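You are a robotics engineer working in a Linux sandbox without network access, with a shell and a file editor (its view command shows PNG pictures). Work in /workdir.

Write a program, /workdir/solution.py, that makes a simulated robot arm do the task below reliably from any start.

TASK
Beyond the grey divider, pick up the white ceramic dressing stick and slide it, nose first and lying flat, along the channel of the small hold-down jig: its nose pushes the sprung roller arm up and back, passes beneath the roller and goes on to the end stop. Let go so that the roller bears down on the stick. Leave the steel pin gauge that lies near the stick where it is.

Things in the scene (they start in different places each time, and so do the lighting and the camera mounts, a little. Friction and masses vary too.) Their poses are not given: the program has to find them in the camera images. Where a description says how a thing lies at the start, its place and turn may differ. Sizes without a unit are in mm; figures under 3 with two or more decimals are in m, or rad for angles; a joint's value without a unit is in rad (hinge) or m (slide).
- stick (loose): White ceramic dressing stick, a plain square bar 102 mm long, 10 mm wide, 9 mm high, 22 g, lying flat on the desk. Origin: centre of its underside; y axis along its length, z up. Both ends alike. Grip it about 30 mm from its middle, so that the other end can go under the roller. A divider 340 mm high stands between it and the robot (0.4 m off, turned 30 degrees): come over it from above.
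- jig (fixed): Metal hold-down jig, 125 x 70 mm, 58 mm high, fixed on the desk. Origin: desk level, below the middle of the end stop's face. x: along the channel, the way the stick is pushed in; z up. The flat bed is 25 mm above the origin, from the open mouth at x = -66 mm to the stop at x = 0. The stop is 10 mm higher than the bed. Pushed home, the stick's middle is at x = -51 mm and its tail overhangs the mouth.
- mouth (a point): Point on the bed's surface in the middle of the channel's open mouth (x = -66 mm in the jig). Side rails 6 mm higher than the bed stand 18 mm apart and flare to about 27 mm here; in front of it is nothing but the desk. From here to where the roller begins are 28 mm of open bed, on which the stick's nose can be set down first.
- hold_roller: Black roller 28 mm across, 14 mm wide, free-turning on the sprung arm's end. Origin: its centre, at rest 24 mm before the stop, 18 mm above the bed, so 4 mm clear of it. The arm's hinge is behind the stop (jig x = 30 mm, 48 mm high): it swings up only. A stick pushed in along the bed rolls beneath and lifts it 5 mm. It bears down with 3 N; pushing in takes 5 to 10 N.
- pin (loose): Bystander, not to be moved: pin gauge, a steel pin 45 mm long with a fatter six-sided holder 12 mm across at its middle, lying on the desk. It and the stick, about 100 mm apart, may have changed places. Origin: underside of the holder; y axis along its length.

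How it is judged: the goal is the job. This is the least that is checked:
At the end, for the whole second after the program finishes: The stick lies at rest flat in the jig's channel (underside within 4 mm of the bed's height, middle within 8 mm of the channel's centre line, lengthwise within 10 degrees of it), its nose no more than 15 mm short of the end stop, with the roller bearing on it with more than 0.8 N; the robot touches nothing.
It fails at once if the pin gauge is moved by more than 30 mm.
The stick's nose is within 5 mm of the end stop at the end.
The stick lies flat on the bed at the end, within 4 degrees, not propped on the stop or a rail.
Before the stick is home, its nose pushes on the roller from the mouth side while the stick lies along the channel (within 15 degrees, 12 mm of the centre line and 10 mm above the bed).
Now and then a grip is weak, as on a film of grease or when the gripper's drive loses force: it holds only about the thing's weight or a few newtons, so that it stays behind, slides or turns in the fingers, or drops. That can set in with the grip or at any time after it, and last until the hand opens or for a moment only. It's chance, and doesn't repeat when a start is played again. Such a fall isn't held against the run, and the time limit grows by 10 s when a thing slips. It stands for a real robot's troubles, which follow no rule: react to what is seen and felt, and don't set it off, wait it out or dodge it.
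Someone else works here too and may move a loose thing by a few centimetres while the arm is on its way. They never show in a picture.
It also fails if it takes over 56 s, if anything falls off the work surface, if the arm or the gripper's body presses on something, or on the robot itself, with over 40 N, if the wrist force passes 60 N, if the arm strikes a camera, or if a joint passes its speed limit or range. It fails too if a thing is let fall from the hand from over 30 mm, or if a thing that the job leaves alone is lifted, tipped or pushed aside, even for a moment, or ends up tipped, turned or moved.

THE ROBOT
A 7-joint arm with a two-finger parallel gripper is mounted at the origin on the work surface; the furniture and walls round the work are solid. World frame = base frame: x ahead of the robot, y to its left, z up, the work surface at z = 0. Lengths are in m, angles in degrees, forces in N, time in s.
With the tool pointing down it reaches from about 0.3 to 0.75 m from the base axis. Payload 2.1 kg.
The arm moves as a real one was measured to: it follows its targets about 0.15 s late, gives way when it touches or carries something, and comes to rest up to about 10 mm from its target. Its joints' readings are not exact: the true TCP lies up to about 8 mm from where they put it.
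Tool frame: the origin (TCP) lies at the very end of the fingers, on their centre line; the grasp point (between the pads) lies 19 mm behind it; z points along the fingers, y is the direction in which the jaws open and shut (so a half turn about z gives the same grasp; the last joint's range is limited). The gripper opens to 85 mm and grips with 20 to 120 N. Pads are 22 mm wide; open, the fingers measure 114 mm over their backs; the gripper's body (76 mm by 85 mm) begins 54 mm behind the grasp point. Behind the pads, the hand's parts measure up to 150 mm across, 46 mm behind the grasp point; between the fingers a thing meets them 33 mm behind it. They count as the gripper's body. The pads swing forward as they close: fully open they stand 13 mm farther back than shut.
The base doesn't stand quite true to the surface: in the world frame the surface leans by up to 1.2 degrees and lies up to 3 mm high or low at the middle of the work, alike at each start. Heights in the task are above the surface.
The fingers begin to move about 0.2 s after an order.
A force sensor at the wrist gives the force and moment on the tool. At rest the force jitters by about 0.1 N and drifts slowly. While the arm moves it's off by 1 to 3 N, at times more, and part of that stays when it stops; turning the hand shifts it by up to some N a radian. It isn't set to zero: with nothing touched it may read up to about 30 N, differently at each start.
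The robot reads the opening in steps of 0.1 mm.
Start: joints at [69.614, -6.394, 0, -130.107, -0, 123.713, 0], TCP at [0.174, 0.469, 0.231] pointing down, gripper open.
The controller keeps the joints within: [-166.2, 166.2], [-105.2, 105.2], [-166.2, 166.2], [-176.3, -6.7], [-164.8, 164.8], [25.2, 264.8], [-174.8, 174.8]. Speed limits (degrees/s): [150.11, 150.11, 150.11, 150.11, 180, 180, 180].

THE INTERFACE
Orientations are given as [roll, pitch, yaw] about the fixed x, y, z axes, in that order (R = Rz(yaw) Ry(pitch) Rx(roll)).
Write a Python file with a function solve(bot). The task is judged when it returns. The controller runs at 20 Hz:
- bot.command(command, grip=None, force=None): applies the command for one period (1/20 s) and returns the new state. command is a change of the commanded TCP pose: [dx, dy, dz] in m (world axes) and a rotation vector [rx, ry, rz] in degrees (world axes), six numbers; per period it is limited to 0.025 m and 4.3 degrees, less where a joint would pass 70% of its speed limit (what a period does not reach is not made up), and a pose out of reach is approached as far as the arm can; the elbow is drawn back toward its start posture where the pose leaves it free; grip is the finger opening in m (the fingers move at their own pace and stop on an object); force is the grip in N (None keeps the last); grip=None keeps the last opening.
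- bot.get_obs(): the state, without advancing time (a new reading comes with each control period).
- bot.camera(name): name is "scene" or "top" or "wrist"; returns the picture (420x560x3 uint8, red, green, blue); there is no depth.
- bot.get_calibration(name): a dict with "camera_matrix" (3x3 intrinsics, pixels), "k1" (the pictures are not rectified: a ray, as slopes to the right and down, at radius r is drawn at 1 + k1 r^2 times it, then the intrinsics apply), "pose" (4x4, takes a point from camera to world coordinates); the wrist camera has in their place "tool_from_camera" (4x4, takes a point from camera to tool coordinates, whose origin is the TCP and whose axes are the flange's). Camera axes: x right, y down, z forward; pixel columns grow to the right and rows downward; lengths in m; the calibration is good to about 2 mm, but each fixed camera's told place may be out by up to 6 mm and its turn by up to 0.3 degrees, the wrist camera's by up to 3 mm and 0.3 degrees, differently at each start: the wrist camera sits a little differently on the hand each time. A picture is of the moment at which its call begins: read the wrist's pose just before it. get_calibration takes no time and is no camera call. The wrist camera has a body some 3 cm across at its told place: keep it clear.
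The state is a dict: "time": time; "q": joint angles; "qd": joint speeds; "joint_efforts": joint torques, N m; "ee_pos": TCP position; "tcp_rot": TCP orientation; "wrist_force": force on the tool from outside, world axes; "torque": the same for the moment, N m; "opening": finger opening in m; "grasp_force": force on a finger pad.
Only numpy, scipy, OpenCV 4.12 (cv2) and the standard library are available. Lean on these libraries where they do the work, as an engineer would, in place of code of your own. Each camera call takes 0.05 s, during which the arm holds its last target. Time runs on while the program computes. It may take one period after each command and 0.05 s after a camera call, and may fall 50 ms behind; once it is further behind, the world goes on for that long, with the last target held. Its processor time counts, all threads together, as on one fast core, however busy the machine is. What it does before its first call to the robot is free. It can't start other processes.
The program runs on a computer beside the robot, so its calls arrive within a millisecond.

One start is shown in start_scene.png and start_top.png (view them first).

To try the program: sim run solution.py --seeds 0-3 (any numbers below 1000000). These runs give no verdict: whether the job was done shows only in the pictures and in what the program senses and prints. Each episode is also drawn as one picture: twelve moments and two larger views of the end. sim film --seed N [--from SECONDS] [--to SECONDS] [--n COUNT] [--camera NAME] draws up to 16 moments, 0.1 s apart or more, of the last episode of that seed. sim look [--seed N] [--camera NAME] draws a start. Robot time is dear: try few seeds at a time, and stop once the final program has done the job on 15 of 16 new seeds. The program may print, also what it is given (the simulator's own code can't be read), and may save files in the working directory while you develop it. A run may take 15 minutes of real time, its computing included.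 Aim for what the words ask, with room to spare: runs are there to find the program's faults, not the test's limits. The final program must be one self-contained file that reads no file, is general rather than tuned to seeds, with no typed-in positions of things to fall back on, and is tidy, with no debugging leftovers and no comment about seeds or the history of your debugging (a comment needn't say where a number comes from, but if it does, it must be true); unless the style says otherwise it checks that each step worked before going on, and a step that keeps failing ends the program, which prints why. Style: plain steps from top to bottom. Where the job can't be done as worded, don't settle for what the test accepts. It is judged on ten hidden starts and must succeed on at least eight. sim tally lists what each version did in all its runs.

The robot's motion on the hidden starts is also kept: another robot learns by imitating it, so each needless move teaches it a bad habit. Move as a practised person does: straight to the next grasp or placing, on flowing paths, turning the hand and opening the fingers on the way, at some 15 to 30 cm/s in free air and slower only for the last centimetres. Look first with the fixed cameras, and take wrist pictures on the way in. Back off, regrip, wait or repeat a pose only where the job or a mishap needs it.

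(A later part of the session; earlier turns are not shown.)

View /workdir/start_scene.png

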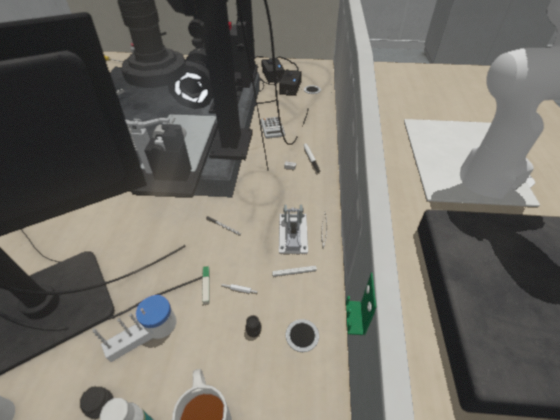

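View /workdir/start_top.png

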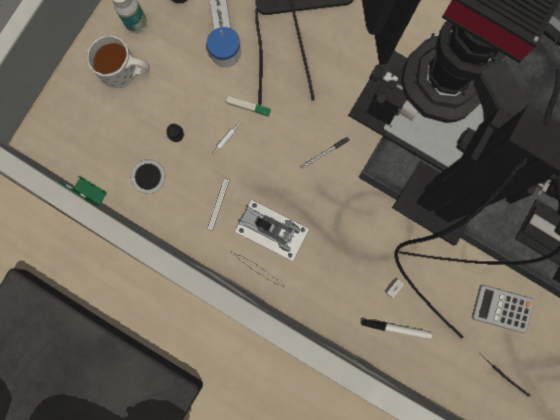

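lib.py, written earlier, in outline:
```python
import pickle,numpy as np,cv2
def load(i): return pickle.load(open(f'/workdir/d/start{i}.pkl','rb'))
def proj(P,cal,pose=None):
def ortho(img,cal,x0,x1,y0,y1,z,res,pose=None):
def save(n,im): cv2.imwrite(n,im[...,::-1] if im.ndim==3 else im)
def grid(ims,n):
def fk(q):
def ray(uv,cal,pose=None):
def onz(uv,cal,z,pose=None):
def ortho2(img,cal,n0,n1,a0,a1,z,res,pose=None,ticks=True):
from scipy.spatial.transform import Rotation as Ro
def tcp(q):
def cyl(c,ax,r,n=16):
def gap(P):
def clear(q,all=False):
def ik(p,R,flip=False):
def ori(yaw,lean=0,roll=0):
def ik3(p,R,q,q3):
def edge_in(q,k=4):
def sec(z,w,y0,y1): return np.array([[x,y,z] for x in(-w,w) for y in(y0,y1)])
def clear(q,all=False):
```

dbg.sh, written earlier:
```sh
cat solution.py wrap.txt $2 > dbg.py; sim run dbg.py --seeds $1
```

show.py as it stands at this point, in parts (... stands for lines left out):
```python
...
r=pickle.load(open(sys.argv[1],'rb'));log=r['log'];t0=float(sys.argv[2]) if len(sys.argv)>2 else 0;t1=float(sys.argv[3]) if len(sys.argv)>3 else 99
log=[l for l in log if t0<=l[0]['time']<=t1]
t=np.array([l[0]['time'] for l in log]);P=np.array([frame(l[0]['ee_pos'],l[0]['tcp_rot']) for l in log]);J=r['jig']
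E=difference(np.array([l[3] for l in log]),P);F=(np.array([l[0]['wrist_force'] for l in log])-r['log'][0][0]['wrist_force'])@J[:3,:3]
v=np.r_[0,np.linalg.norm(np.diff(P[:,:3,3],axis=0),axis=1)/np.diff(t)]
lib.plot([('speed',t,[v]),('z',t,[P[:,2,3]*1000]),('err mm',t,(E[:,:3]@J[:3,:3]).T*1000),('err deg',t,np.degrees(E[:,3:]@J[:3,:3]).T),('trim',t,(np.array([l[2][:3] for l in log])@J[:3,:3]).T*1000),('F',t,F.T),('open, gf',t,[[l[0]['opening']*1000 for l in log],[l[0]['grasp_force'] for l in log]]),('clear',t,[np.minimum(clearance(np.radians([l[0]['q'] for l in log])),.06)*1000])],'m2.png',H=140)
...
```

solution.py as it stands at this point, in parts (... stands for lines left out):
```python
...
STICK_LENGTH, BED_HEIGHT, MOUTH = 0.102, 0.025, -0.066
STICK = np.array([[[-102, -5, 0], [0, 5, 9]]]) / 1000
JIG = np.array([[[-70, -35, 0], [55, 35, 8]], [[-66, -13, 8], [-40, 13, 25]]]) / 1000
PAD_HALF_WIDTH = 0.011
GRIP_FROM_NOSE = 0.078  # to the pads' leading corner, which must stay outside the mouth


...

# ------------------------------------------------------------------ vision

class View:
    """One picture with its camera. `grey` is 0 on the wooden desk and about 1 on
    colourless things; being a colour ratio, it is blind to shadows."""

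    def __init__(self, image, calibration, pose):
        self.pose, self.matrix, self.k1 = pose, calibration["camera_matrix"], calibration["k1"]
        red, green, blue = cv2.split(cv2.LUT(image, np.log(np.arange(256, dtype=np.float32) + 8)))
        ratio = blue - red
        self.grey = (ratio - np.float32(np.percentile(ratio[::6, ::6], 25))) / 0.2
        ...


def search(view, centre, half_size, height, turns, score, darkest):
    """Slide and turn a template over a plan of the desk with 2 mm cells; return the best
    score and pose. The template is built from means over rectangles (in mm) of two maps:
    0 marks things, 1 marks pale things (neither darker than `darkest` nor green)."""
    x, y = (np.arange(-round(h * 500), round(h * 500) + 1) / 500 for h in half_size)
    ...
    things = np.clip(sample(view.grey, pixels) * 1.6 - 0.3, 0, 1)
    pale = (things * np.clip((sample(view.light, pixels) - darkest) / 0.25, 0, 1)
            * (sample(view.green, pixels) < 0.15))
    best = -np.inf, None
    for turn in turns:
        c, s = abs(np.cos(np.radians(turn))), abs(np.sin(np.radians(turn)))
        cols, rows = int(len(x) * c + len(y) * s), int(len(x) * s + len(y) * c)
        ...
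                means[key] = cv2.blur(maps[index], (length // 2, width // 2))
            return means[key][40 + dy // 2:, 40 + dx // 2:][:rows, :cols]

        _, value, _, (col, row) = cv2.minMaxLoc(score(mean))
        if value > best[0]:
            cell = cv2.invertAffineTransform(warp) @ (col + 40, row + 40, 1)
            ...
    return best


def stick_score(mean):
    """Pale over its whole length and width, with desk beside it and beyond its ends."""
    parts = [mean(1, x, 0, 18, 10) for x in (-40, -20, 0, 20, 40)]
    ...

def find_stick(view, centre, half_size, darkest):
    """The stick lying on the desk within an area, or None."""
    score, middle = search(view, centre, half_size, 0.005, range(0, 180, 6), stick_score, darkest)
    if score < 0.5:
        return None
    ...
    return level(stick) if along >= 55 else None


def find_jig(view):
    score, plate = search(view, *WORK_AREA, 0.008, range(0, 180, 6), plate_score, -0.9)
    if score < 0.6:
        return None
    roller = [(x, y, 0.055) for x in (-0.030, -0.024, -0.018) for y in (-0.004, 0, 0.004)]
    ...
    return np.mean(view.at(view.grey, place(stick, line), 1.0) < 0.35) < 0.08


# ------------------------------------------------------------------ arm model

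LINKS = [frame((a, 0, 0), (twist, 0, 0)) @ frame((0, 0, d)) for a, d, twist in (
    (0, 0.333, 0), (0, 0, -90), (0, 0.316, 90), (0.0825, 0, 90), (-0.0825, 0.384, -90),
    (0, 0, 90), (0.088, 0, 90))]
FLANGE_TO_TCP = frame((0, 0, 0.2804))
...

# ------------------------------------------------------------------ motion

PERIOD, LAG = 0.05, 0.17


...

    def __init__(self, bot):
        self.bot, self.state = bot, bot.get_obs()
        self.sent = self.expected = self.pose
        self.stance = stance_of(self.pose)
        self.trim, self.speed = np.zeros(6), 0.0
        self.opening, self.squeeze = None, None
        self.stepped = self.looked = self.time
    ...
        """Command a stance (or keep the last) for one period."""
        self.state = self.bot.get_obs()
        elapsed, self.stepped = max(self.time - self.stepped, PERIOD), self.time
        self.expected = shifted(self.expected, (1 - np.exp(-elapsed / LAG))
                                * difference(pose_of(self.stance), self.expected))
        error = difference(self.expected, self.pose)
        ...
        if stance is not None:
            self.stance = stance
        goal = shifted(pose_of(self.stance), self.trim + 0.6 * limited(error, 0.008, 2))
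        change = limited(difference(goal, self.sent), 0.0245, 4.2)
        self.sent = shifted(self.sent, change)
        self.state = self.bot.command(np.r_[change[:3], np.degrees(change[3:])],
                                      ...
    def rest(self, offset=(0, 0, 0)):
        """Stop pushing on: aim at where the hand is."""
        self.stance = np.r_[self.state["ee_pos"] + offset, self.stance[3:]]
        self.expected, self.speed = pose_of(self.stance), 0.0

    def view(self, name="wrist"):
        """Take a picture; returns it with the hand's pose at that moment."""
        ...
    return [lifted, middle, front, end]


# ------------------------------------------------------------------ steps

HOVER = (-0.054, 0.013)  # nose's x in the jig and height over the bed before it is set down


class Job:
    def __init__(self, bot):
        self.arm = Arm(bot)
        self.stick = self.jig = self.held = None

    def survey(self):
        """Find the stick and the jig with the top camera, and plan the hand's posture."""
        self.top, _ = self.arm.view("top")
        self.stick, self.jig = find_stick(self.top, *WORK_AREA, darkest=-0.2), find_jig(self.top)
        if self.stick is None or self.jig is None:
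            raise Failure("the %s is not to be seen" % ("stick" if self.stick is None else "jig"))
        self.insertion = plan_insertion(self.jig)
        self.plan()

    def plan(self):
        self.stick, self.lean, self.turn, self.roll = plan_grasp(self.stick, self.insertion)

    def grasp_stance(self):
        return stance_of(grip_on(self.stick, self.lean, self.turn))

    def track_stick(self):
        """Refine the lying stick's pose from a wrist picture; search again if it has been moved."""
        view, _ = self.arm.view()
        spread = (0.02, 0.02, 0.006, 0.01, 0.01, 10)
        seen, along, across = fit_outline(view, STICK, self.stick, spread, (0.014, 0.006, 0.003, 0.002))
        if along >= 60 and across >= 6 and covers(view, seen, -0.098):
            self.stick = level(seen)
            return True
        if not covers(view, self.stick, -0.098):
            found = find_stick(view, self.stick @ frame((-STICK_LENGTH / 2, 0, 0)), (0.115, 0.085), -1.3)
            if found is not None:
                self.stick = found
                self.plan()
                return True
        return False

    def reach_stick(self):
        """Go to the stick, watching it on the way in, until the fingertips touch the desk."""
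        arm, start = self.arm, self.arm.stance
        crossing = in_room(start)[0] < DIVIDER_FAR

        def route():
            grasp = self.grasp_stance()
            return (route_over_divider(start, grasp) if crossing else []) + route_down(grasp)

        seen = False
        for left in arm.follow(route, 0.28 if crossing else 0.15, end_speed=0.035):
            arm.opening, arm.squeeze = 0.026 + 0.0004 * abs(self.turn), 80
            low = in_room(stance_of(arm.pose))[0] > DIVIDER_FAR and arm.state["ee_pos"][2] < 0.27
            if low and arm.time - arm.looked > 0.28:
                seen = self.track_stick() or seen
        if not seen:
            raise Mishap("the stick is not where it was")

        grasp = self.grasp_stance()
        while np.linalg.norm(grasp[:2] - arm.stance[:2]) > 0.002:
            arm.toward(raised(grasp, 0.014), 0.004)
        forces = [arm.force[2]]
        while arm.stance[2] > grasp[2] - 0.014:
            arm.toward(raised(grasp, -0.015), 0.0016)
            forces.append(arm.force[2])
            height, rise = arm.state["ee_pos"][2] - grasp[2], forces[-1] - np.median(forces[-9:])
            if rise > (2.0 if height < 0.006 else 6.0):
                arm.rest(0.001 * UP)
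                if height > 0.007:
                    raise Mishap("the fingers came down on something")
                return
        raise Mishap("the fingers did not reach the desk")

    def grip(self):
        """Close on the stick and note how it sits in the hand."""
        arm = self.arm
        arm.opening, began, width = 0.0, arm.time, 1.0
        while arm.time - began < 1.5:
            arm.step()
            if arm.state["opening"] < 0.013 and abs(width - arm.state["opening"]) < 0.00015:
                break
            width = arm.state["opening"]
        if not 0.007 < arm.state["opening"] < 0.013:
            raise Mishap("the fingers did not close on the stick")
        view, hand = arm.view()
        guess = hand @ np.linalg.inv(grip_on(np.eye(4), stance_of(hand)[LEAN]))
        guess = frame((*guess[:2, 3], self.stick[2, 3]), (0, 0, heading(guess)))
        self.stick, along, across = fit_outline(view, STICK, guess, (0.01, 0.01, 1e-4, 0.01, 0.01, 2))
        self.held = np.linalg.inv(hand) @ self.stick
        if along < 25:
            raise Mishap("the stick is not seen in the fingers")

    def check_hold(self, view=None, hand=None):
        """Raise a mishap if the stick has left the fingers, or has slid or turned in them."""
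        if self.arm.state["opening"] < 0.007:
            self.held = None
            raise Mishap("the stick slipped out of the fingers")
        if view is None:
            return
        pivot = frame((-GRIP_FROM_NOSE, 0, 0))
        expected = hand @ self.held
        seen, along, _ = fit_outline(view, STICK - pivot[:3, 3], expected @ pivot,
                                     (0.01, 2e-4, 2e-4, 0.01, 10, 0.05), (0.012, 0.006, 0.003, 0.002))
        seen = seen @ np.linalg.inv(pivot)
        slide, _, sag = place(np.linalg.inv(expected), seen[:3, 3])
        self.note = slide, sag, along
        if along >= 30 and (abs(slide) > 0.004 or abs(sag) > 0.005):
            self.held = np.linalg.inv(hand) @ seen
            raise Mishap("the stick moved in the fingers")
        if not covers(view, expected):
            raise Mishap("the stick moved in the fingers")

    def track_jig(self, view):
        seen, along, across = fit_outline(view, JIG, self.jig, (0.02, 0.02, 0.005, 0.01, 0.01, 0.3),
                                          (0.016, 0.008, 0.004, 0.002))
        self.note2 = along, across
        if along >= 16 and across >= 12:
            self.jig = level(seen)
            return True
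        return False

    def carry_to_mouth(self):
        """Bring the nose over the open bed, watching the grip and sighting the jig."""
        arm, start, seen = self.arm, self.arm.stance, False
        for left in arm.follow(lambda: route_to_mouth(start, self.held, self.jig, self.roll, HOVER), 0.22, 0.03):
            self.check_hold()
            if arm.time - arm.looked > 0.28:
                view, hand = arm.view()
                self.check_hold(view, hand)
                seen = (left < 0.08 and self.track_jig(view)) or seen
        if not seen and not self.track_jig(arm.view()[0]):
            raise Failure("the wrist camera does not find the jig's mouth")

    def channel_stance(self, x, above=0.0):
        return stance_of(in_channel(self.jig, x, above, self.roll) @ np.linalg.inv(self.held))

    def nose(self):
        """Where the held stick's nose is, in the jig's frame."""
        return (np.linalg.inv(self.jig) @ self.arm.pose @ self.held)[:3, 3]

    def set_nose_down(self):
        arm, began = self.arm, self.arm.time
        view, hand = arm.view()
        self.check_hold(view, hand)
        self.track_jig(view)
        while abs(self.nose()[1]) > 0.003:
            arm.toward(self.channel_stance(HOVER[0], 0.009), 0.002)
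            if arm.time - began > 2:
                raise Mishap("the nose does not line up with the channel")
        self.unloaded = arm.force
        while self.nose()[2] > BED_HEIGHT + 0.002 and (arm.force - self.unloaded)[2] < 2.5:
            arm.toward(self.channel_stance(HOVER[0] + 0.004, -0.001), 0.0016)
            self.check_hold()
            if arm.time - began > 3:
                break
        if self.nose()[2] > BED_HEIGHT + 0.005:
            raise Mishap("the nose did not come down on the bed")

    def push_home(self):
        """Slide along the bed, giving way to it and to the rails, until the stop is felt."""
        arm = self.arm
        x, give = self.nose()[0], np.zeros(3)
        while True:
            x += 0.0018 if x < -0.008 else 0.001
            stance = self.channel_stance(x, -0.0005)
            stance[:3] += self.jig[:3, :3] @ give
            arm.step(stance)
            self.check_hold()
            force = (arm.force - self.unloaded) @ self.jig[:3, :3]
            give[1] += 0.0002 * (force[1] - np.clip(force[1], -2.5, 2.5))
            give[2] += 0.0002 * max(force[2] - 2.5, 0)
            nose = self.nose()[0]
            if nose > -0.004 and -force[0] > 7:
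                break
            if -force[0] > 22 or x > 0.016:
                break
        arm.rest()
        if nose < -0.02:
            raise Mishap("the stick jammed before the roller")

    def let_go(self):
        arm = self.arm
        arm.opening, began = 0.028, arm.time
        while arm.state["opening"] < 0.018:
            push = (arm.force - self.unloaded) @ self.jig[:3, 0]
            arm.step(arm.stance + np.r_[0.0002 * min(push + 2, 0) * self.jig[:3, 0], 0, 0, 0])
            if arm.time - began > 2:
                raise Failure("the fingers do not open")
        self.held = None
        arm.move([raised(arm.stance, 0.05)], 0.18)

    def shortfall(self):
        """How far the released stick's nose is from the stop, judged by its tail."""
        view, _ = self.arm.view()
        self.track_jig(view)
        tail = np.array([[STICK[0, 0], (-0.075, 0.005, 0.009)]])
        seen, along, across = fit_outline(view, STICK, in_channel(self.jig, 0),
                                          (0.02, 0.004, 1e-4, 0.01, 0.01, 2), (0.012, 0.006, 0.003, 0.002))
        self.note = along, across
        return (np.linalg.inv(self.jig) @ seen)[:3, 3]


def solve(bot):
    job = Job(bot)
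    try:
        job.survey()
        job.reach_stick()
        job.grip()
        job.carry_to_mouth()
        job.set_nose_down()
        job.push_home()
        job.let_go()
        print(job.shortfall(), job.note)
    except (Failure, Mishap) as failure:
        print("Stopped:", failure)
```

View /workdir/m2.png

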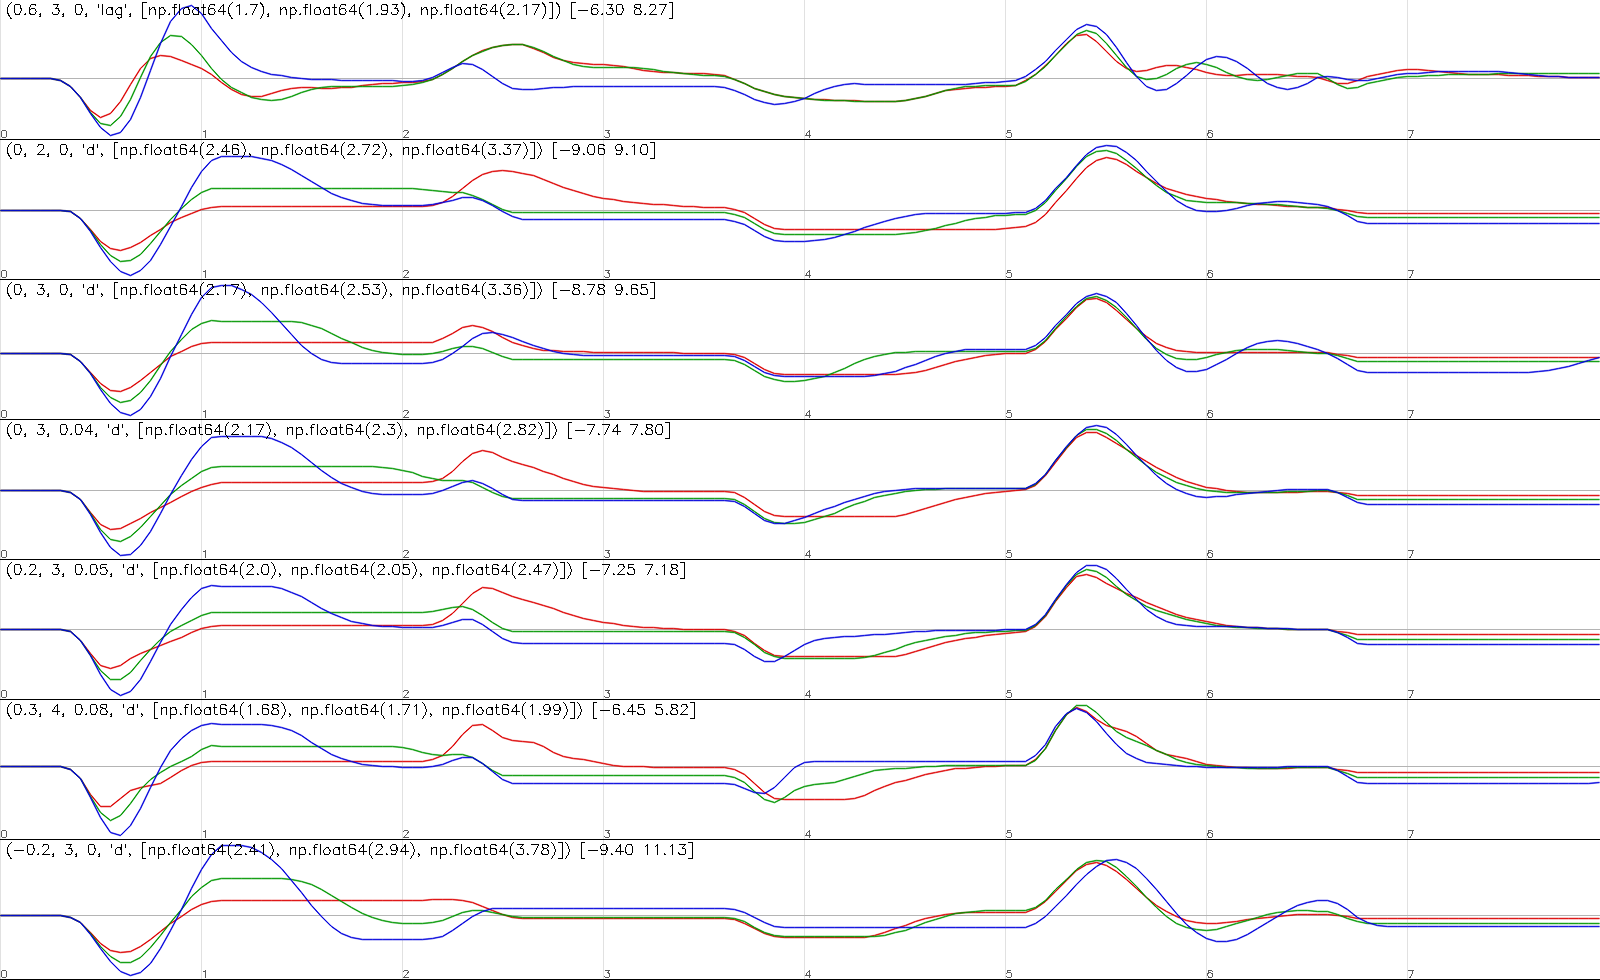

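```bash
cd /workdir; python3 -c "
import pickle,glob,lib
from solution import *
r=pickle.load(open(glob.glob('d/run_*')[0],'rb'))
ims=[]
for k in(1,2,3):
  n,o,im,cal=r['pics'][k];v=View(im,cal,np.eye(4));ims+=[im,np.dstack([np.uint8(np.clip(v.grey*100+60,0,255))]*3)]
  print(im[20,100],im[60,400],im[100,190],im[30,247],im[140,252])
lib.save('m.png',lib.grid(ims,2))
im=r['pics'][2][2];m=im[:180].reshape(-1,3).astype(float)
for lo in range(100,250,10):
  s=m[(m[:,2]>=lo)&(m[:,2]<lo+10)]
  if len(s)>20:print(lo,len(s),np.median(s,0),np.median(np.log(s[:,2]+8)-np.log(s[:,0]+8)).round(3))
"
```

View /workdir/m.png

```text
[245 238 219] [244 236 215] [166 154 132] [254 254 254] [168 156 131]
[245 237 215] [245 238 217] [167 154 131] [254 254 254] [169 156 132]
[147 135 112] [240 232 205] [154 141 120] [166 166 160] [116 112 100]
100 719 [110. 110. 106.] -0.042
110 671 [118. 117. 114.] -0.041
120 9878 [163. 150. 127.] -0.238
130 18781 [168. 155. 132.] -0.23
140 484 [170. 162. 144.] -0.164
150 486 [170. 166. 155.] -0.082
160 635 [174. 173. 163.] -0.04
170 647 [192. 187. 175.] -0.088
180 1385 [194. 195. 186.] -0.036
190 1263 [232. 222. 195.] -0.169
200 2598 [239. 231. 207.] -0.142
210 31229 [245. 238. 217.] -0.119
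220 22366 [247. 241. 222.] -0.103
230 711 [238. 239. 235.] -0.004
240 1318 [244. 245. 243.] -0.004
```

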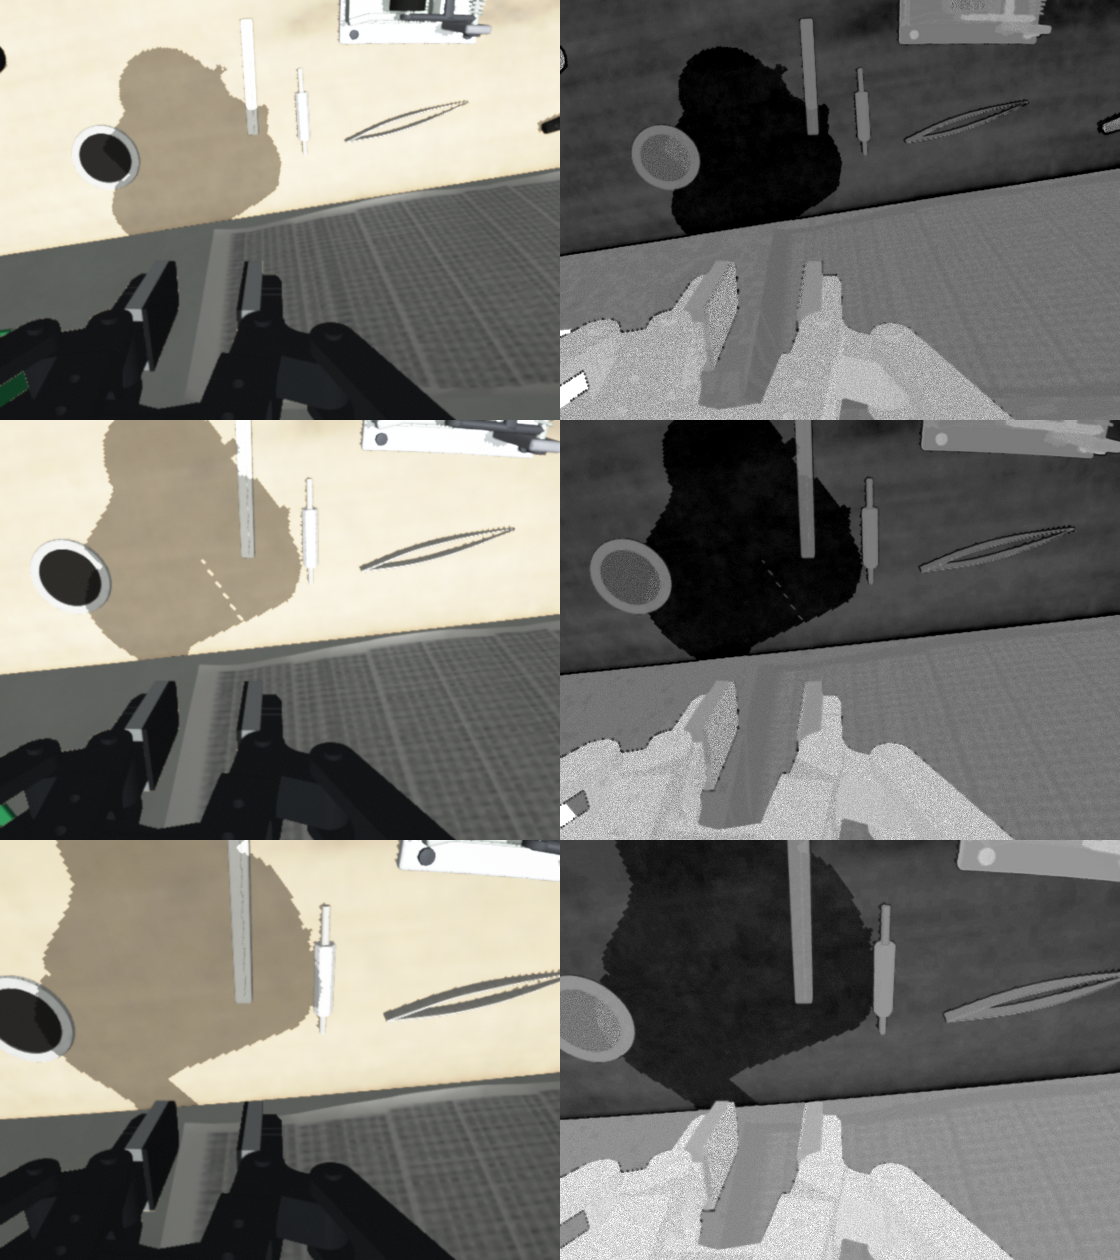

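```bash
cd /workdir; python3 - <<'E'
s=open('solution.py').read()
def rep(a,b):
    global s
    assert s.count(a)==1,(s.count(a),a); s=s.replace(a,b)
def between(a,b,new):
    global s
    i=s.index(a); j=s.index(b,i) if b else len(s); s=s[:i]+new+s[j:]
rep('''class View:
''','''def log_light_table(knee=180.0):
    """Logarithm of the light for each pixel value, undoing the cameras' highlight roll-off."""
    value, room = np.minimum(np.arange(256), 253.0), 255 - knee
    light = np.minimum(value, knee) + room * np.arctanh(np.maximum(value - knee, 0) / room)
    return np.log(light + 8).astype(np.float32)


class View:
''')
rep("np.log(np.arange(256, dtype=np.float32) + 8)","log_light_table()")
rep('''return the best
    score and pose. The template''','''return (score,
    pose) pairs, best first. The template''')
rep("    best = -np.inf, None\n","    matches = []\n")
between("        _, value, _, (col, row) = cv2.minMaxLoc","def stick_score",'''        scores = score(mean)
        for _ in range(2):
            _, value, _, (col, row) = cv2.minMaxLoc(scores)
            cell = cv2.invertAffineTransform(warp) @ (col + 40, row + 40, 1)
            matches.append((value, centre @ frame((*(cell / 500 + (x[0], y[0])), 0), (0, 0, turn))))
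            cv2.circle(scores, (col, row), 12, -1, cv2.FILLED)
    return sorted(matches, key=lambda match: -match[0])


''')
between("    score, middle = search(","def find_jig",'''    matches = search(view, centre, half_size, 0.005, range(0, 180, 5), stick_score, darkest)
    for score, middle in matches[:5]:
        if score > 0.45:
            stick, along, _ = fit_outline(view, STICK, middle @ frame((STICK_LENGTH / 2, 0, 0)),
                                          (0.02, 0.02, 0.002, 0.01, 0.01, 10))
            if along >= 62 and covers(view, stick, -0.098):
                return level(stick)
    return None


''')
rep("plate_score, -0.9)\n","plate_score, -0.9)[0]\n")
rep('''

# ------------------------------------------------------------------ arm model
''','''

def roller_lift(view, jig):
    """How far the roller has risen, from where its black outline ends on the mouth side."""
    eye = place(np.linalg.inv(jig), view.pose[:3, 3])
    lifts = np.arange(-0.004, 0.0101, 0.00025)
    centres = np.c_[np.full_like(lifts, ROLLER[0]), 0 * lifts, ROLLER[1] + lifts]
    sight = (centres - eye)[:, ::2]
    angle = (np.arctan2(sight[:, 0], -sight[:, 1])
             - np.arcsin(ROLLER_RADIUS / np.linalg.norm(sight, axis=1)))
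    rims = centres - ROLLER_RADIUS * np.c_[np.cos(angle), 0 * angle, np.sin(angle)]
    light = np.mean([view.at(view.light, place(jig, rims + (0, y, 0))) for y in (-0.002, 0, 0.002)], axis=0)
    return lifts[2:-2][np.argmax(light[4:] - light[:-4])]


# ------------------------------------------------------------------ arm model
''')
rep("PAD_HALF_WIDTH = 0.011\n","ROLLER, ROLLER_RADIUS = (-0.024, 0.043), 0.014  # x and z of its centre at rest\nPAD_HALF_WIDTH = 0.011\n")
# servo
rep("PERIOD, LAG = 0.05, 0.17","PERIOD = 0.05")
rep('''        self.sent = self.expected = self.pose
''','''        self.sent = self.eased = self.expected = self.pose
''')
rep("self.trim, self.speed = np.zeros(6), 0.0","self.trim, self.error, self.speed = np.zeros(6), np.zeros(6), 0.0")
between("        self.expected = shifted(self.expected, (1","        change = limited(difference(goal",'''        share = 1 - 0.6 ** (elapsed / PERIOD)  # two such lags in a row stand for the arm's own
        self.eased = shifted(self.eased, share * difference(pose_of(self.stance), self.eased))
        self.expected = shifted(self.expected, share * difference(self.eased, self.expected))
        error = difference(self.expected, self.pose)
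        if np.linalg.norm(error[:3]) > 0.03:
            raise Failure("the arm is held back by something")
        rate, self.error = (error - self.error) / elapsed, error
        self.trim = limited(self.trim + 2.8 * min(elapsed, 0.1) * error, 0.018, 4)
        if stance is not None:
            self.stance = stance
        goal = shifted(pose_of(self.stance), self.trim + limited(0.15 * error + 0.05 * rate, 0.005, 1))
''')
rep('''        self.expected, self.speed = pose_of(self.stance), 0.0
''','''        self.eased = self.expected = pose_of(self.stance)
        self.error, self.speed = difference(self.expected, self.pose), 0.0
''')
between("# ------------------------------------------------------------------ steps",None,'''# ------------------------------------------------------------------ steps

HOVER = (-0.056, 0.013)  # the nose's x in the jig and its height over the bed, before setting down
LOOK_INTERVAL = 0.28


class Job:
    """The steps of the job and what is known of the things. `held` is the stick's pose
    in the hand while it is gripped."""

    def __init__(self, bot):
        self.arm = Arm(bot)
        self.stick = self.jig = self.held = None
        self.carried_through = []

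    # ---- looking

    def survey(self):
        """Find the stick and the jig with the top camera, and plan the hand's posture."""
        self.top, _ = self.arm.view("top")
        self.stick, self.jig = find_stick(self.top, *WORK_AREA, darkest=-0.2), find_jig(self.top)
        if self.stick is None or self.jig is None:
            raise Failure("the %s is not to be seen" % ("stick" if self.stick is None else "jig"))
        self.insertion = plan_insertion(self.jig)
        self.plan()

    def plan(self):
        self.stick, self.lean, self.turn, self.roll = plan_grasp(self.stick, self.insertion)

    def track_stick(self, view):
        """Refine the lying stick's pose; search and plan anew if it has been moved."""
        seen, along, across = fit_outline(view, STICK, self.stick, (0.02, 0.02, 0.005, 0.01, 0.01, 10),
                                          (0.018, 0.008, 0.004, 0.002))
        if along >= 60 and across >= 6 and covers(view, seen, -0.098):
            moved = abs(heading(np.linalg.inv(self.stick) @ seen)) > 4
        else:
            middle = self.stick @ frame((-STICK_LENGTH / 2, 0, 0))
            seen, moved = find_stick(view, middle, (0.13, 0.10), darkest=-1.3), True
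            if seen is None:
                return False
        self.stick = level(seen)
        if moved:
            self.plan()
        return True

    def track_jig(self, view):
        seen, along, across = fit_outline(view, JIG, self.jig, (0.02, 0.02, 0.004, 0.01, 0.01, 0.3),
                                          (0.016, 0.008, 0.004, 0.002))
        if along < 14 or across < 12:
            return False
        self.jig = level(seen)
        return True

    def feel_hold(self):
        if self.arm.state["opening"] < 0.007:
            raise Mishap("the stick slipped out of the fingers")

    def check_hold(self, view, hand):
        """Raise a mishap if the stick has slid or turned in the fingers."""
        expected, pivot = hand @ self.held, frame((-GRIP_FROM_NOSE, 0, 0))
        seen, along, _ = fit_outline(view, STICK - pivot[:3, 3], expected @ pivot,
                                     (0.01, 2e-4, 2e-4, 0.01, 10, 0.05), (0.012, 0.006, 0.003, 0.002))
        slide, _, sag = place(np.linalg.inv(expected) @ seen, -pivot[:3, 3])
        if (along >= 30 and max(abs(slide), abs(sag)) > 0.004) or not covers(view, expected):
            raise Mishap("the stick moved in the fingers")

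    # ---- picking up

    def reach_stick(self):
        """Go to just above the stick, watching it on the way in."""
        arm, start, seen = self.arm, self.arm.stance, False
        crossing = in_room(start)[0] < DIVIDER_FAR

        def route():
            grasp = stance_of(grip_on(self.stick, self.lean, self.turn))
            return (route_over_divider(start, grasp) if crossing else []) + route_down(grasp)

        for _ in arm.follow(route, 0.28 if crossing else 0.18, end_speed=0.03):
            arm.opening, arm.squeeze = 0.026 + 0.0004 * abs(self.turn), 80
            tip = arm.state["ee_pos"]
            if in_room(tip)[0] > DIVIDER_FAR + 0.05 and tip[2] < 0.33 and arm.time - arm.looked > LOOK_INTERVAL:
                view, _ = arm.view()
                seen = self.track_stick(view) or (seen and covers(view, self.stick, -0.098))
                if tip[2] > 0.1:
                    self.track_jig(view)
        if not seen:
            raise Mishap("the stick is not where it was")

    def touch_desk(self):
        """Sink the open fingers round the stick until their tips feel the desk."""
        arm, grasp = self.arm, stance_of(grip_on(self.stick, self.lean, self.turn))
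        while np.linalg.norm(grasp[:2] - arm.stance[:2]) > 0.002:
            arm.toward(raised(grasp, 0.018), 0.004)
        forces = [arm.force[2]]
        while arm.stance[2] > grasp[2] - 0.016:
            arm.toward(raised(grasp, -0.017), 0.0013)
            forces.append(arm.force[2])
            height, rise = arm.state["ee_pos"][2] - grasp[2], forces[-1] - np.median(forces[-9:])
            if rise > (2.0 if height < 0.006 else 6.0):
                arm.rest(0.001 * UP)
                if height > 0.007:
                    raise Mishap("the fingers came down on something")
                return
        raise Mishap("the fingers did not reach the desk")

    def close_fingers(self):
        arm = self.arm
        arm.opening, began, width = 0.0, arm.time, 1.0
        while arm.time - began < 1.5 and not abs(width - arm.state["opening"]) < 0.00015 < 0.013 - width:
            width = arm.state["opening"]
            arm.step()
        if not 0.007 < arm.state["opening"] < 0.013:
            raise Mishap("the fingers did not close on the stick")

    def grip(self):
        """Close on the stick and see how it sits in the hand."""
        self.close_fingers()
        view, hand = self.arm.view()
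        guess = hand @ np.linalg.inv(grip_on(np.eye(4), stance_of(hand)[LEAN]))
        guess = frame((*guess[:2, 3], self.stick[2, 3]), (0, 0, heading(guess)))
        seen, along, _ = fit_outline(view, STICK, guess, (0.01, 0.01, 1e-4, 0.01, 0.01, 2))
        if along < 25:
            raise Mishap("the stick is not seen in the fingers")
        self.stick, self.held = seen, np.linalg.inv(hand) @ seen
        self.carried_through = [self.arm.stance]

    # ---- putting in

    def channel_stance(self, x, above=0.0):
        return stance_of(in_channel(self.jig, x, above, self.roll) @ np.linalg.inv(self.held))

    def nose(self):
        """Where the held stick's nose is, in the jig's frame."""
        return (np.linalg.inv(self.jig) @ self.arm.pose @ self.held)[:3, 3]

    def carry_to_mouth(self):
        """Bring the nose over the open bed, watching the grip and sighting the jig."""
        arm, start, seen = self.arm, self.arm.stance, False
        for left in arm.follow(lambda: route_to_mouth(start, self.held, self.jig, self.roll, HOVER),
                               0.22, end_speed=0.03):
            self.carried_through.append(arm.stance)
            self.feel_hold()
            if arm.time - arm.looked > LOOK_INTERVAL or left <= 0:
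                view, hand = arm.view()
                self.check_hold(view, hand)
                seen = (left < 0.08 and self.track_jig(view)) or seen
        if not seen:
            arm.move([self.channel_stance(HOVER[0] + 0.008, HOVER[1])], 0.05)
            if not self.track_jig(arm.view()[0]):
                raise Failure("the wrist camera does not find the jig's mouth")

    def set_nose_down(self):
        """Lower the nose between the flared rails onto the open bed."""
        arm, began = self.arm, self.arm.time
        self.unloaded = arm.force
        while self.nose()[2] > BED_HEIGHT + 0.003:
            if arm.time - began > 3:
                raise Mishap("the nose did not come down on the bed")
            lined_up = abs(self.nose()[1]) < 0.004
            pressing = (arm.force - self.unloaded)[2] > 3
            if pressing and self.nose()[2] < BED_HEIGHT + 0.005:
                break
            above = -0.001 if lined_up and not pressing else 0.009
            arm.toward(self.channel_stance(HOVER[0] + 0.004, above), 0.0014)
            self.feel_hold()

    def push_home(self):
        """Slide along the bed, giving way to it and to the rails, until the stop is felt."""
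        arm, give, under_roller = self.arm, np.zeros(3), False
        x = (np.linalg.inv(self.jig) @ pose_of(arm.stance) @ self.held)[0, 3]
        while x < 0.018:
            x += 0.0018 if x < -0.006 else 0.001
            arm.step(self.channel_stance(x, -0.0005) + np.r_[self.jig[:3, :3] @ give, 0, 0, 0])
            self.feel_hold()
            force, nose = (arm.force - self.unloaded) @ self.jig[:3, :3], self.nose()[0]
            give[1] += 0.0002 * (force[1] - np.clip(force[1], -2.5, 2.5))
            give[2] += 0.0002 * max(force[2] - 2.5, 0)
            if not under_roller and nose > ROLLER[0] + 0.002:
                under_roller = roller_lift(arm.view()[0], self.jig) > 0.0025
                if not under_roller:
                    break
            if -force[0] > (7 if nose > -0.005 else 22):
                break
        arm.rest()
        if not under_roller:
            raise Mishap("the stick did not go under the roller")

    def let_go(self):
        """Ease off the stop while the fingers open, and rise clear."""
        arm = self.arm
        arm.opening, began = 0.028, arm.time
        while arm.state["opening"] < 0.018:
            if arm.time - began > 2:
                raise Failure("the fingers do not open")
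            push = (arm.force - self.unloaded) @ self.jig[:3, 0]
            arm.step(arm.stance + np.r_[0.0002 * min(push + 2, 0) * self.jig[:3, 0], 0, 0, 0])
        self.held = None
        arm.move([raised(arm.stance, 0.05)], 0.18)

    def shortfall(self):
        """How far the released stick's nose is from the stop, judged by its tail."""
        view, _ = self.arm.view()
        self.track_jig(view)
        xs = np.arange(-0.072, -0.150, -0.001)
        tail = np.outer(xs, (1, 0, 0)) + (0, 0, BED_HEIGHT + 0.009)
        bare = np.max([view.at(view.grey, place(self.jig, tail + (0, y, 0))) for y in (-0.003, 0, 0.003)], 0) < 0.5
        if roller_lift(view, self.jig) < 0.0025 or bare[:10].any():
            raise Mishap("the stick is not under the roller")
        guess = in_channel(self.jig, xs[np.argmax(bare)] + STICK_LENGTH if bare.any() else 0)
        seen, _, across = fit_outline(view, STICK, guess, (0.005, 0.004, 1e-4, 0.01, 0.01, 2), (0.004, 0.002))
        if across < 3:
            return None
        return -(np.linalg.inv(self.jig) @ seen)[0, 3]

    # ---- mending

    def regrip_in_channel(self, shortfall):
        """Take the stick again where the roller holds it."""
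        arm = self.arm
        self.held = np.linalg.inv(grip_on(np.eye(4), self.lean))
        grasp = self.channel_stance(-shortfall, -0.001)
        arm.squeeze = 80
        arm.move([raised(grasp, 0.03), grasp], 0.12)
        self.close_fingers()
        self.unloaded = arm.force

    def free_spot(self):
        """The latest place on the way here where the stick can be laid on bare desk."""
        first = self.carried_through[0]
        spots = [np.r_[s[:2], first[2], s[HEADING], 0, s[LEAN]] for s in self.carried_through[::-2]]
        patch = [(x, y, 0) for x in np.arange(-0.125, 0.016, 0.004) for y in np.arange(-0.024, 0.025, 0.004)]
        for spot, gap in zip(spots, gaps_at([pose_of(spot) for spot in spots])):
            points = place(pose_of(spot) @ self.held, patch)
            x, y, _ = place(np.linalg.inv(self.stick), points).T
            vacated = (abs(x + STICK_LENGTH / 2) < 0.07) & (abs(y) < 0.022)
            if gap > 0.012 and np.all((self.top.at(self.top.grey, points) < 0.5) | vacated):
                return spot
        return first

    def lay_down(self):
        """Put a badly held stick back on the desk, drawing it out of the channel if need be."""
        arm, spot = self.arm, self.free_spot()
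        arm.rest()
        route = [raised(spot, 0.01)]
        if self.nose()[0] > MOUTH - 0.005 and abs(self.nose()[1]) < 0.02:
            route[:0] = [self.channel_stance(x, 0.008) for x in (MOUTH + 0.01, MOUTH - 0.025)]
        route.insert(-1, np.r_[spot[:2], max(arm.stance[2], spot[2] + 0.01), spot[3:]])
        unloaded = arm.force[2]
        for _ in arm.follow(lambda: route, 0.12, end_speed=0.03):
            if arm.state["opening"] < 0.007:
                return
        arm.squeeze = 20
        while arm.stance[2] > spot[2] - 0.003 and arm.force[2] - unloaded < 8:
            arm.toward(raised(spot, -0.004), 0.0013)
        arm.rest()

    def look_for_stick(self):
        """Open the hand, rise, and find the stick again."""
        arm = self.arm
        arm.opening, self.held = 0.03, None
        for _ in range(7):
            arm.step()
        for height in (0.10, 0.19):
            lookouts = [np.r_[arm.stance[:2], height, arm.stance[HEADING], roll, lean]
                        for roll in (0, self.roll) for lean in (5, 12, 19, arm.stance[LEAN])]
            clear = np.minimum(gaps_at([pose_of(lookout) for lookout in lookouts]), 0.025)
            arm.move([raised(arm.stance, 0.04), lookouts[clear.argmax()]], 0.2)
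            view, hand = arm.view()
            below = frame((*hand[:2, 3], self.jig[2, 3]), (0, 0, arm.stance[HEADING]))
            found = find_stick(view, below, (0.19, 0.16), darkest=-1.3)
            if found is None and height > 0.15:
                found = find_stick(arm.view("scene")[0], *WORK_AREA, darkest=-1.0)
            if found is not None:
                self.stick = found
                return self.plan()
        raise Failure("the stick is lost from sight")


def place_stick(job):
    """Pick the stick up, push it home, let go, and check that it is at the stop."""
    job.reach_stick()
    job.touch_desk()
    job.grip()
    job.carry_to_mouth()
    job.set_nose_down()
    for _ in range(3):
        job.push_home()
        job.let_go()
        shortfall = job.shortfall()
        if shortfall is None:
            return "The stick is under the roller; its tail could not be measured."
        if shortfall < 0.003:
            return "The stick is home, %.1f mm from the stop by the wrist camera." % (1000 * shortfall)
        print("The stick is %.0f mm short of the stop; pushing again." % (1000 * shortfall))
        job.regrip_in_channel(shortfall)
    raise Failure("the stick will not go up to the stop")


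def solve(bot):
    job = Job(bot)
    try:
        job.survey()
        for _ in range(4):
            try:
                print(place_stick(job))
                return
            except Mishap as mishap:
                print("At %.1f s %s." % (job.arm.time, mishap))
                if job.held is not None and job.arm.state["opening"] > 0.007:
                    job.lay_down()
                job.look_for_stick()
        raise Failure("four attempts went wrong")
    except Failure as failure:
        print("Stopped: %s." % failure)
''')
open('solution.py','w').write(s)
w=open('wrap.txt').read()
w=w.replace("'reach_stick','grip'","'reach_stick','touch_desk','grip'").replace("'draw_out','regrip'","'regrip_in_channel'")
w=w.replace("    i0=Job.__init__","""    global roller_lift
    r0=roller_lift
    def rl(*a):
        x=r0(*a);print('lift %.1f'%(x*1000));return x
    roller_lift=rl
    i0=Job.__init__""")
w=w.replace("a.expected.copy()))","a.error.copy()))")
open('wrap.txt','w').write(w)
w=open('show.py').read().replace("E=difference(np.array([l[3] for l in log]),P)","E=np.array([l[3] for l in log])");open('show.py','w').write(w)
E
python3 - <<'E'
import lib,numpy as np
from solution import *
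for i in range(24):
    d=lib.load(i);v=View(d['top'],d['cal_top'],d['cal_top']['pose']);s=find_stick(v,*WORK_AREA,darkest=-.2);m=search(v,*WORK_AREA,.005,range(0,180,5),stick_score,-.2)
    o=[a for a,p in m if np.linalg.norm((p-m[0][1])[:3,3])>.03][0]
    print(i,s is not None,'%.2f/%.2f'%(m[0][0],o),end='; ')
E
bash dbg.sh 5-6
```

```text
0 True 0.88/0.31; 1 True 0.92/0.46; 2 True 0.85/0.48; 3 True 0.89/0.45; 4 True 0.97/0.46; 5 True 0.85/0.45; 6 True 0.97/0.65; 7 True 0.91/0.49; 8 True 0.87/0.35; 9 True 0.89/0.48; 10 True 0.92/0.59; 11 True 0.78/0.44; 12 True 0.84/0.46; 13 True 0.92/0.58; 14 True 0.93/0.45; 15 True 0.87/0.48; 16 True 0.87/0.48; 17 True 0.95/0.68; 18 True 0.93/0.45; 19 True 0.87/0.37; 20 True 0.90/0.57; 21 True 0.91/0.46; 22 True 0.93/0.33; 23 True 0.60/0.39; seed 5: ran (14.12 s, 0.23 s of it while the program computed)
  peaks (forces smoothed over 0.04 s; joint_speed as a share of its limit): {'wrist_N': 9.35, 'joint_speed': 0.37}
  printed:
    lift 5.5
    lift 4.5
    The stick is home, 0.9 mm from the stop by the wrist camera.
    survey 0.0 plan 0.3 reach_stick 0.3 touch_desk 5.1 grip 5.8 carry_to_mouth 6.2 set_nose_down 8.3 push_home 9.4 let_go 11.4 end 12.8
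    lean 24.0 turn 0.0 roll -0.0 minclear 15 at 7.3
    d/run_17830629.pkl
seed 6: stopped at 21.43 s: the arm or the gripper's body pressed on something with over 40 N (gripper body on granite_plate_c0) (21.43 s, 0.3 s of it while the program computed)
  peaks (forces smoothed over 0.04 s; joint_speed as a share of its limit): {'wrist_N': 31.96, 'joint_speed': 0.36}
  printed:
    lift 3.5
    lift 4.5
    The stick is 20 mm short of the stop; pushing again.
    lift 5.8
    lift 3.5
    The stick is 17 mm short of the stop; pushing again.
    At 17.5 s the fingers did not close on the stick.
seed 5 drawn, picture: /workdir/pics/film_30_5.png
seed 6 drawn, picture: /workdir/pics/film_30_6.png
2 run
```

View /workdir/pics/film_30_6.png

```bash
cd /workdir; ls -t d/run_*; python3 show.py d/run_17830629.pkl
```

View /workdir/m2.png

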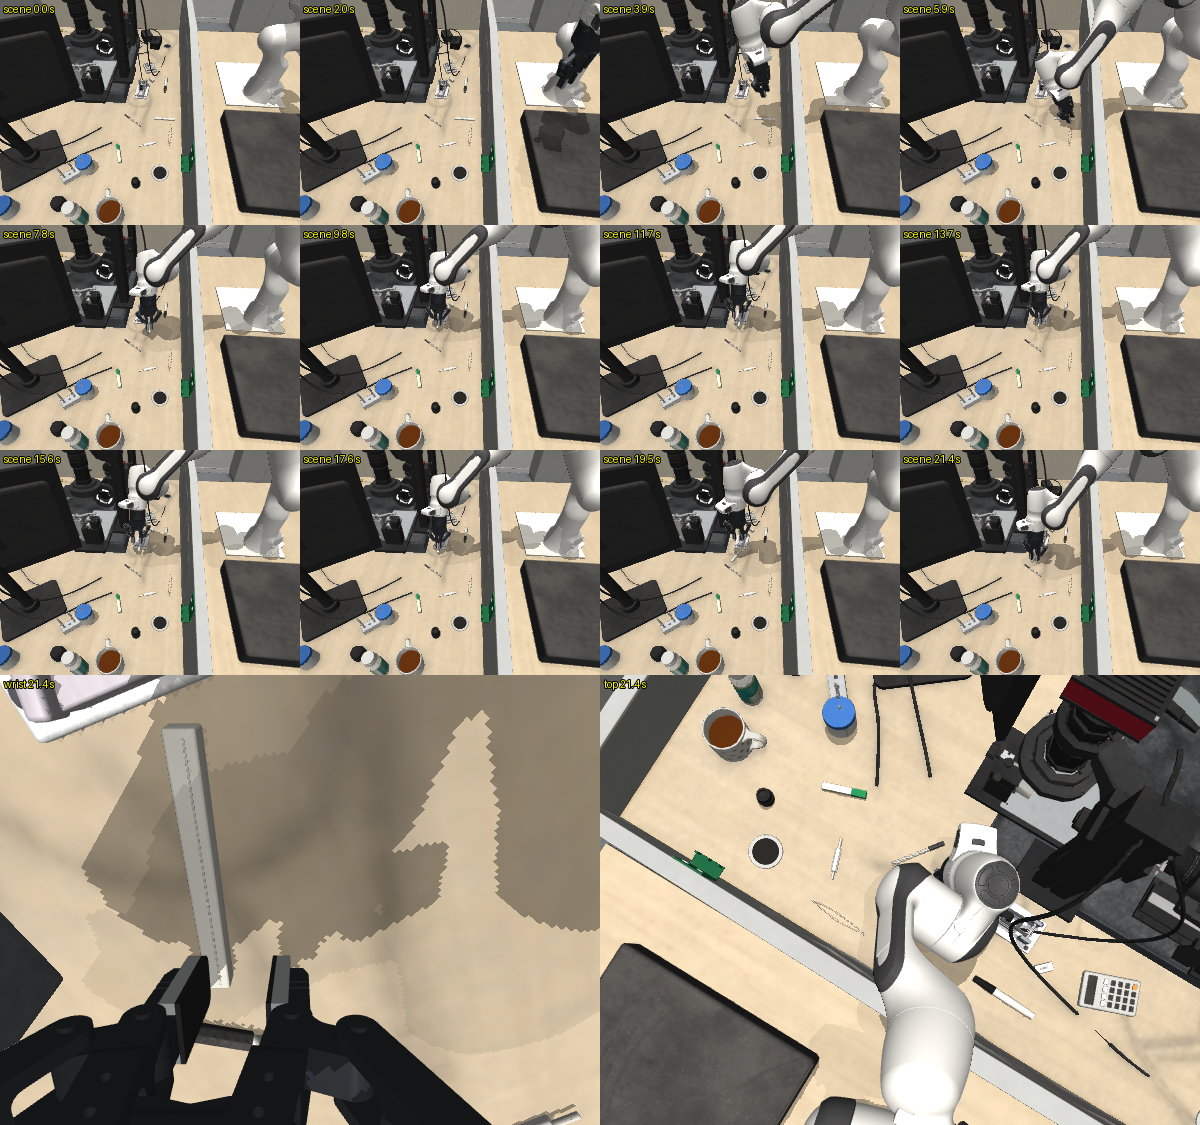

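```text
d/run_17830629.pkl
d/run_17545461.pkl
3.48 stick [ 725.  -133.5    6.6] [ -0.    0.  -60.1] 102 18 d [12.6 -3.3  3.7]
3.48 jig   [ 512.3 -288.8    3.1] [   0.    -0.  -125.7] 62 34 d [9.9 5.6 0.1]
3.77 stick [ 724.5 -132.3    5.4] [ -0.   -0.  -60.1] 102 18 d [-1.3  0.1 -1.2]
3.77 jig   [ 512.3 -288.2    3.2] [   0.    -0.  -125.9] 40 32 d [-0.5 -0.4  0. ]
4.08 stick [ 724.3 -130.1    3.1] [ -0.   -0.  -59.9] 102 18 d [-1.9  1.  -2.3]
4.08 jig   [ 512.4 -287.2    3.1] [   0.    -0.  -125.9] 5 26 d [-0.9 -0.5 -0.1]
4.38 stick [ 725.  -130.4    5.4] [ -0.    0.  -59.8] 99 9 d [0.6 0.4 2.3]
4.38 jig   [ 512.3 -288.2    3.2] [   0.     0.  -125.9] 0 0 d [ 0. -0.  0.]
4.67 stick [ 724.6 -127.6    3.1] [ -0.   -0.  -59.7] 102 18 d [-2.7  1.  -2.4]
4.97 stick [ 724.9 -127.2    3.6] [ -0.   -0.  -59.7] 102 18 d [-0.1  0.5  0.6]
6.17 stick [ 725.3 -126.8    3.7] [ -0.    0.  -59.5] 74 10 d [-2.2 -1.3  0. ]
6.47 stick [687.8 -60.1   6.6] [  0.   -0.2 -60.1] 74 10 d [ 0.1 -0.   0.1]
6.78 stick [683.9 -80.1  39.8] [ -0.7  -0.8 -67.6] 74 10 d [ 0.1 -0.   0. ]
7.08 stick [657.7 -98.5  49. ] [ -0.6   0.4 -84. ] 66 5 d [-0.1 -0.1  0. ]
7.38 stick [ 632.3 -122.    52.3] [  -0.3    0.4 -101.3] 71 10 d [ 0.  -0.1  0. ]
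7.67 stick [ 611.7 -144.8   51.9] [   0.     0.1 -115.3] 74 10 d [ 0.1 -0.1  0. ]
7.67 jig   [ 512.3 -288.2    3.2] [   0.     0.  -125.9] 0 0 d [ 0. -0.  0.]
7.97 stick [ 597.1 -165.7   49. ] [   0.    -0.  -123.6] 74 10 d [ 0.1 -0.1  0. ]
7.97 jig   [ 513.9 -282.     0.1] [   0.    -0.  -125.7] 11 25 d [-5.9 -2.3 -3.1]
8.22 stick [ 590.2 -175.9   44.2] [  -0.1   -0.1 -126.2] 69 0 d [ 0.  -0.1  0. ]
8.22 jig   [ 514.1 -282.    -0.1] [   0.    -0.  -125.6] 25 16 d [-6.1 -2.1 -3.2]
12.78 jig   [ 514.  -283.2   -0.5] [   0.    -0.  -125.6] 66 21 d [ 0.9  0.6 -0.4]
12.78 stick [ 514.2 -282.2   24.5] [  -0.     0.  -124.4] 39 9 d [ 1.1 -0.4  0. ]
```

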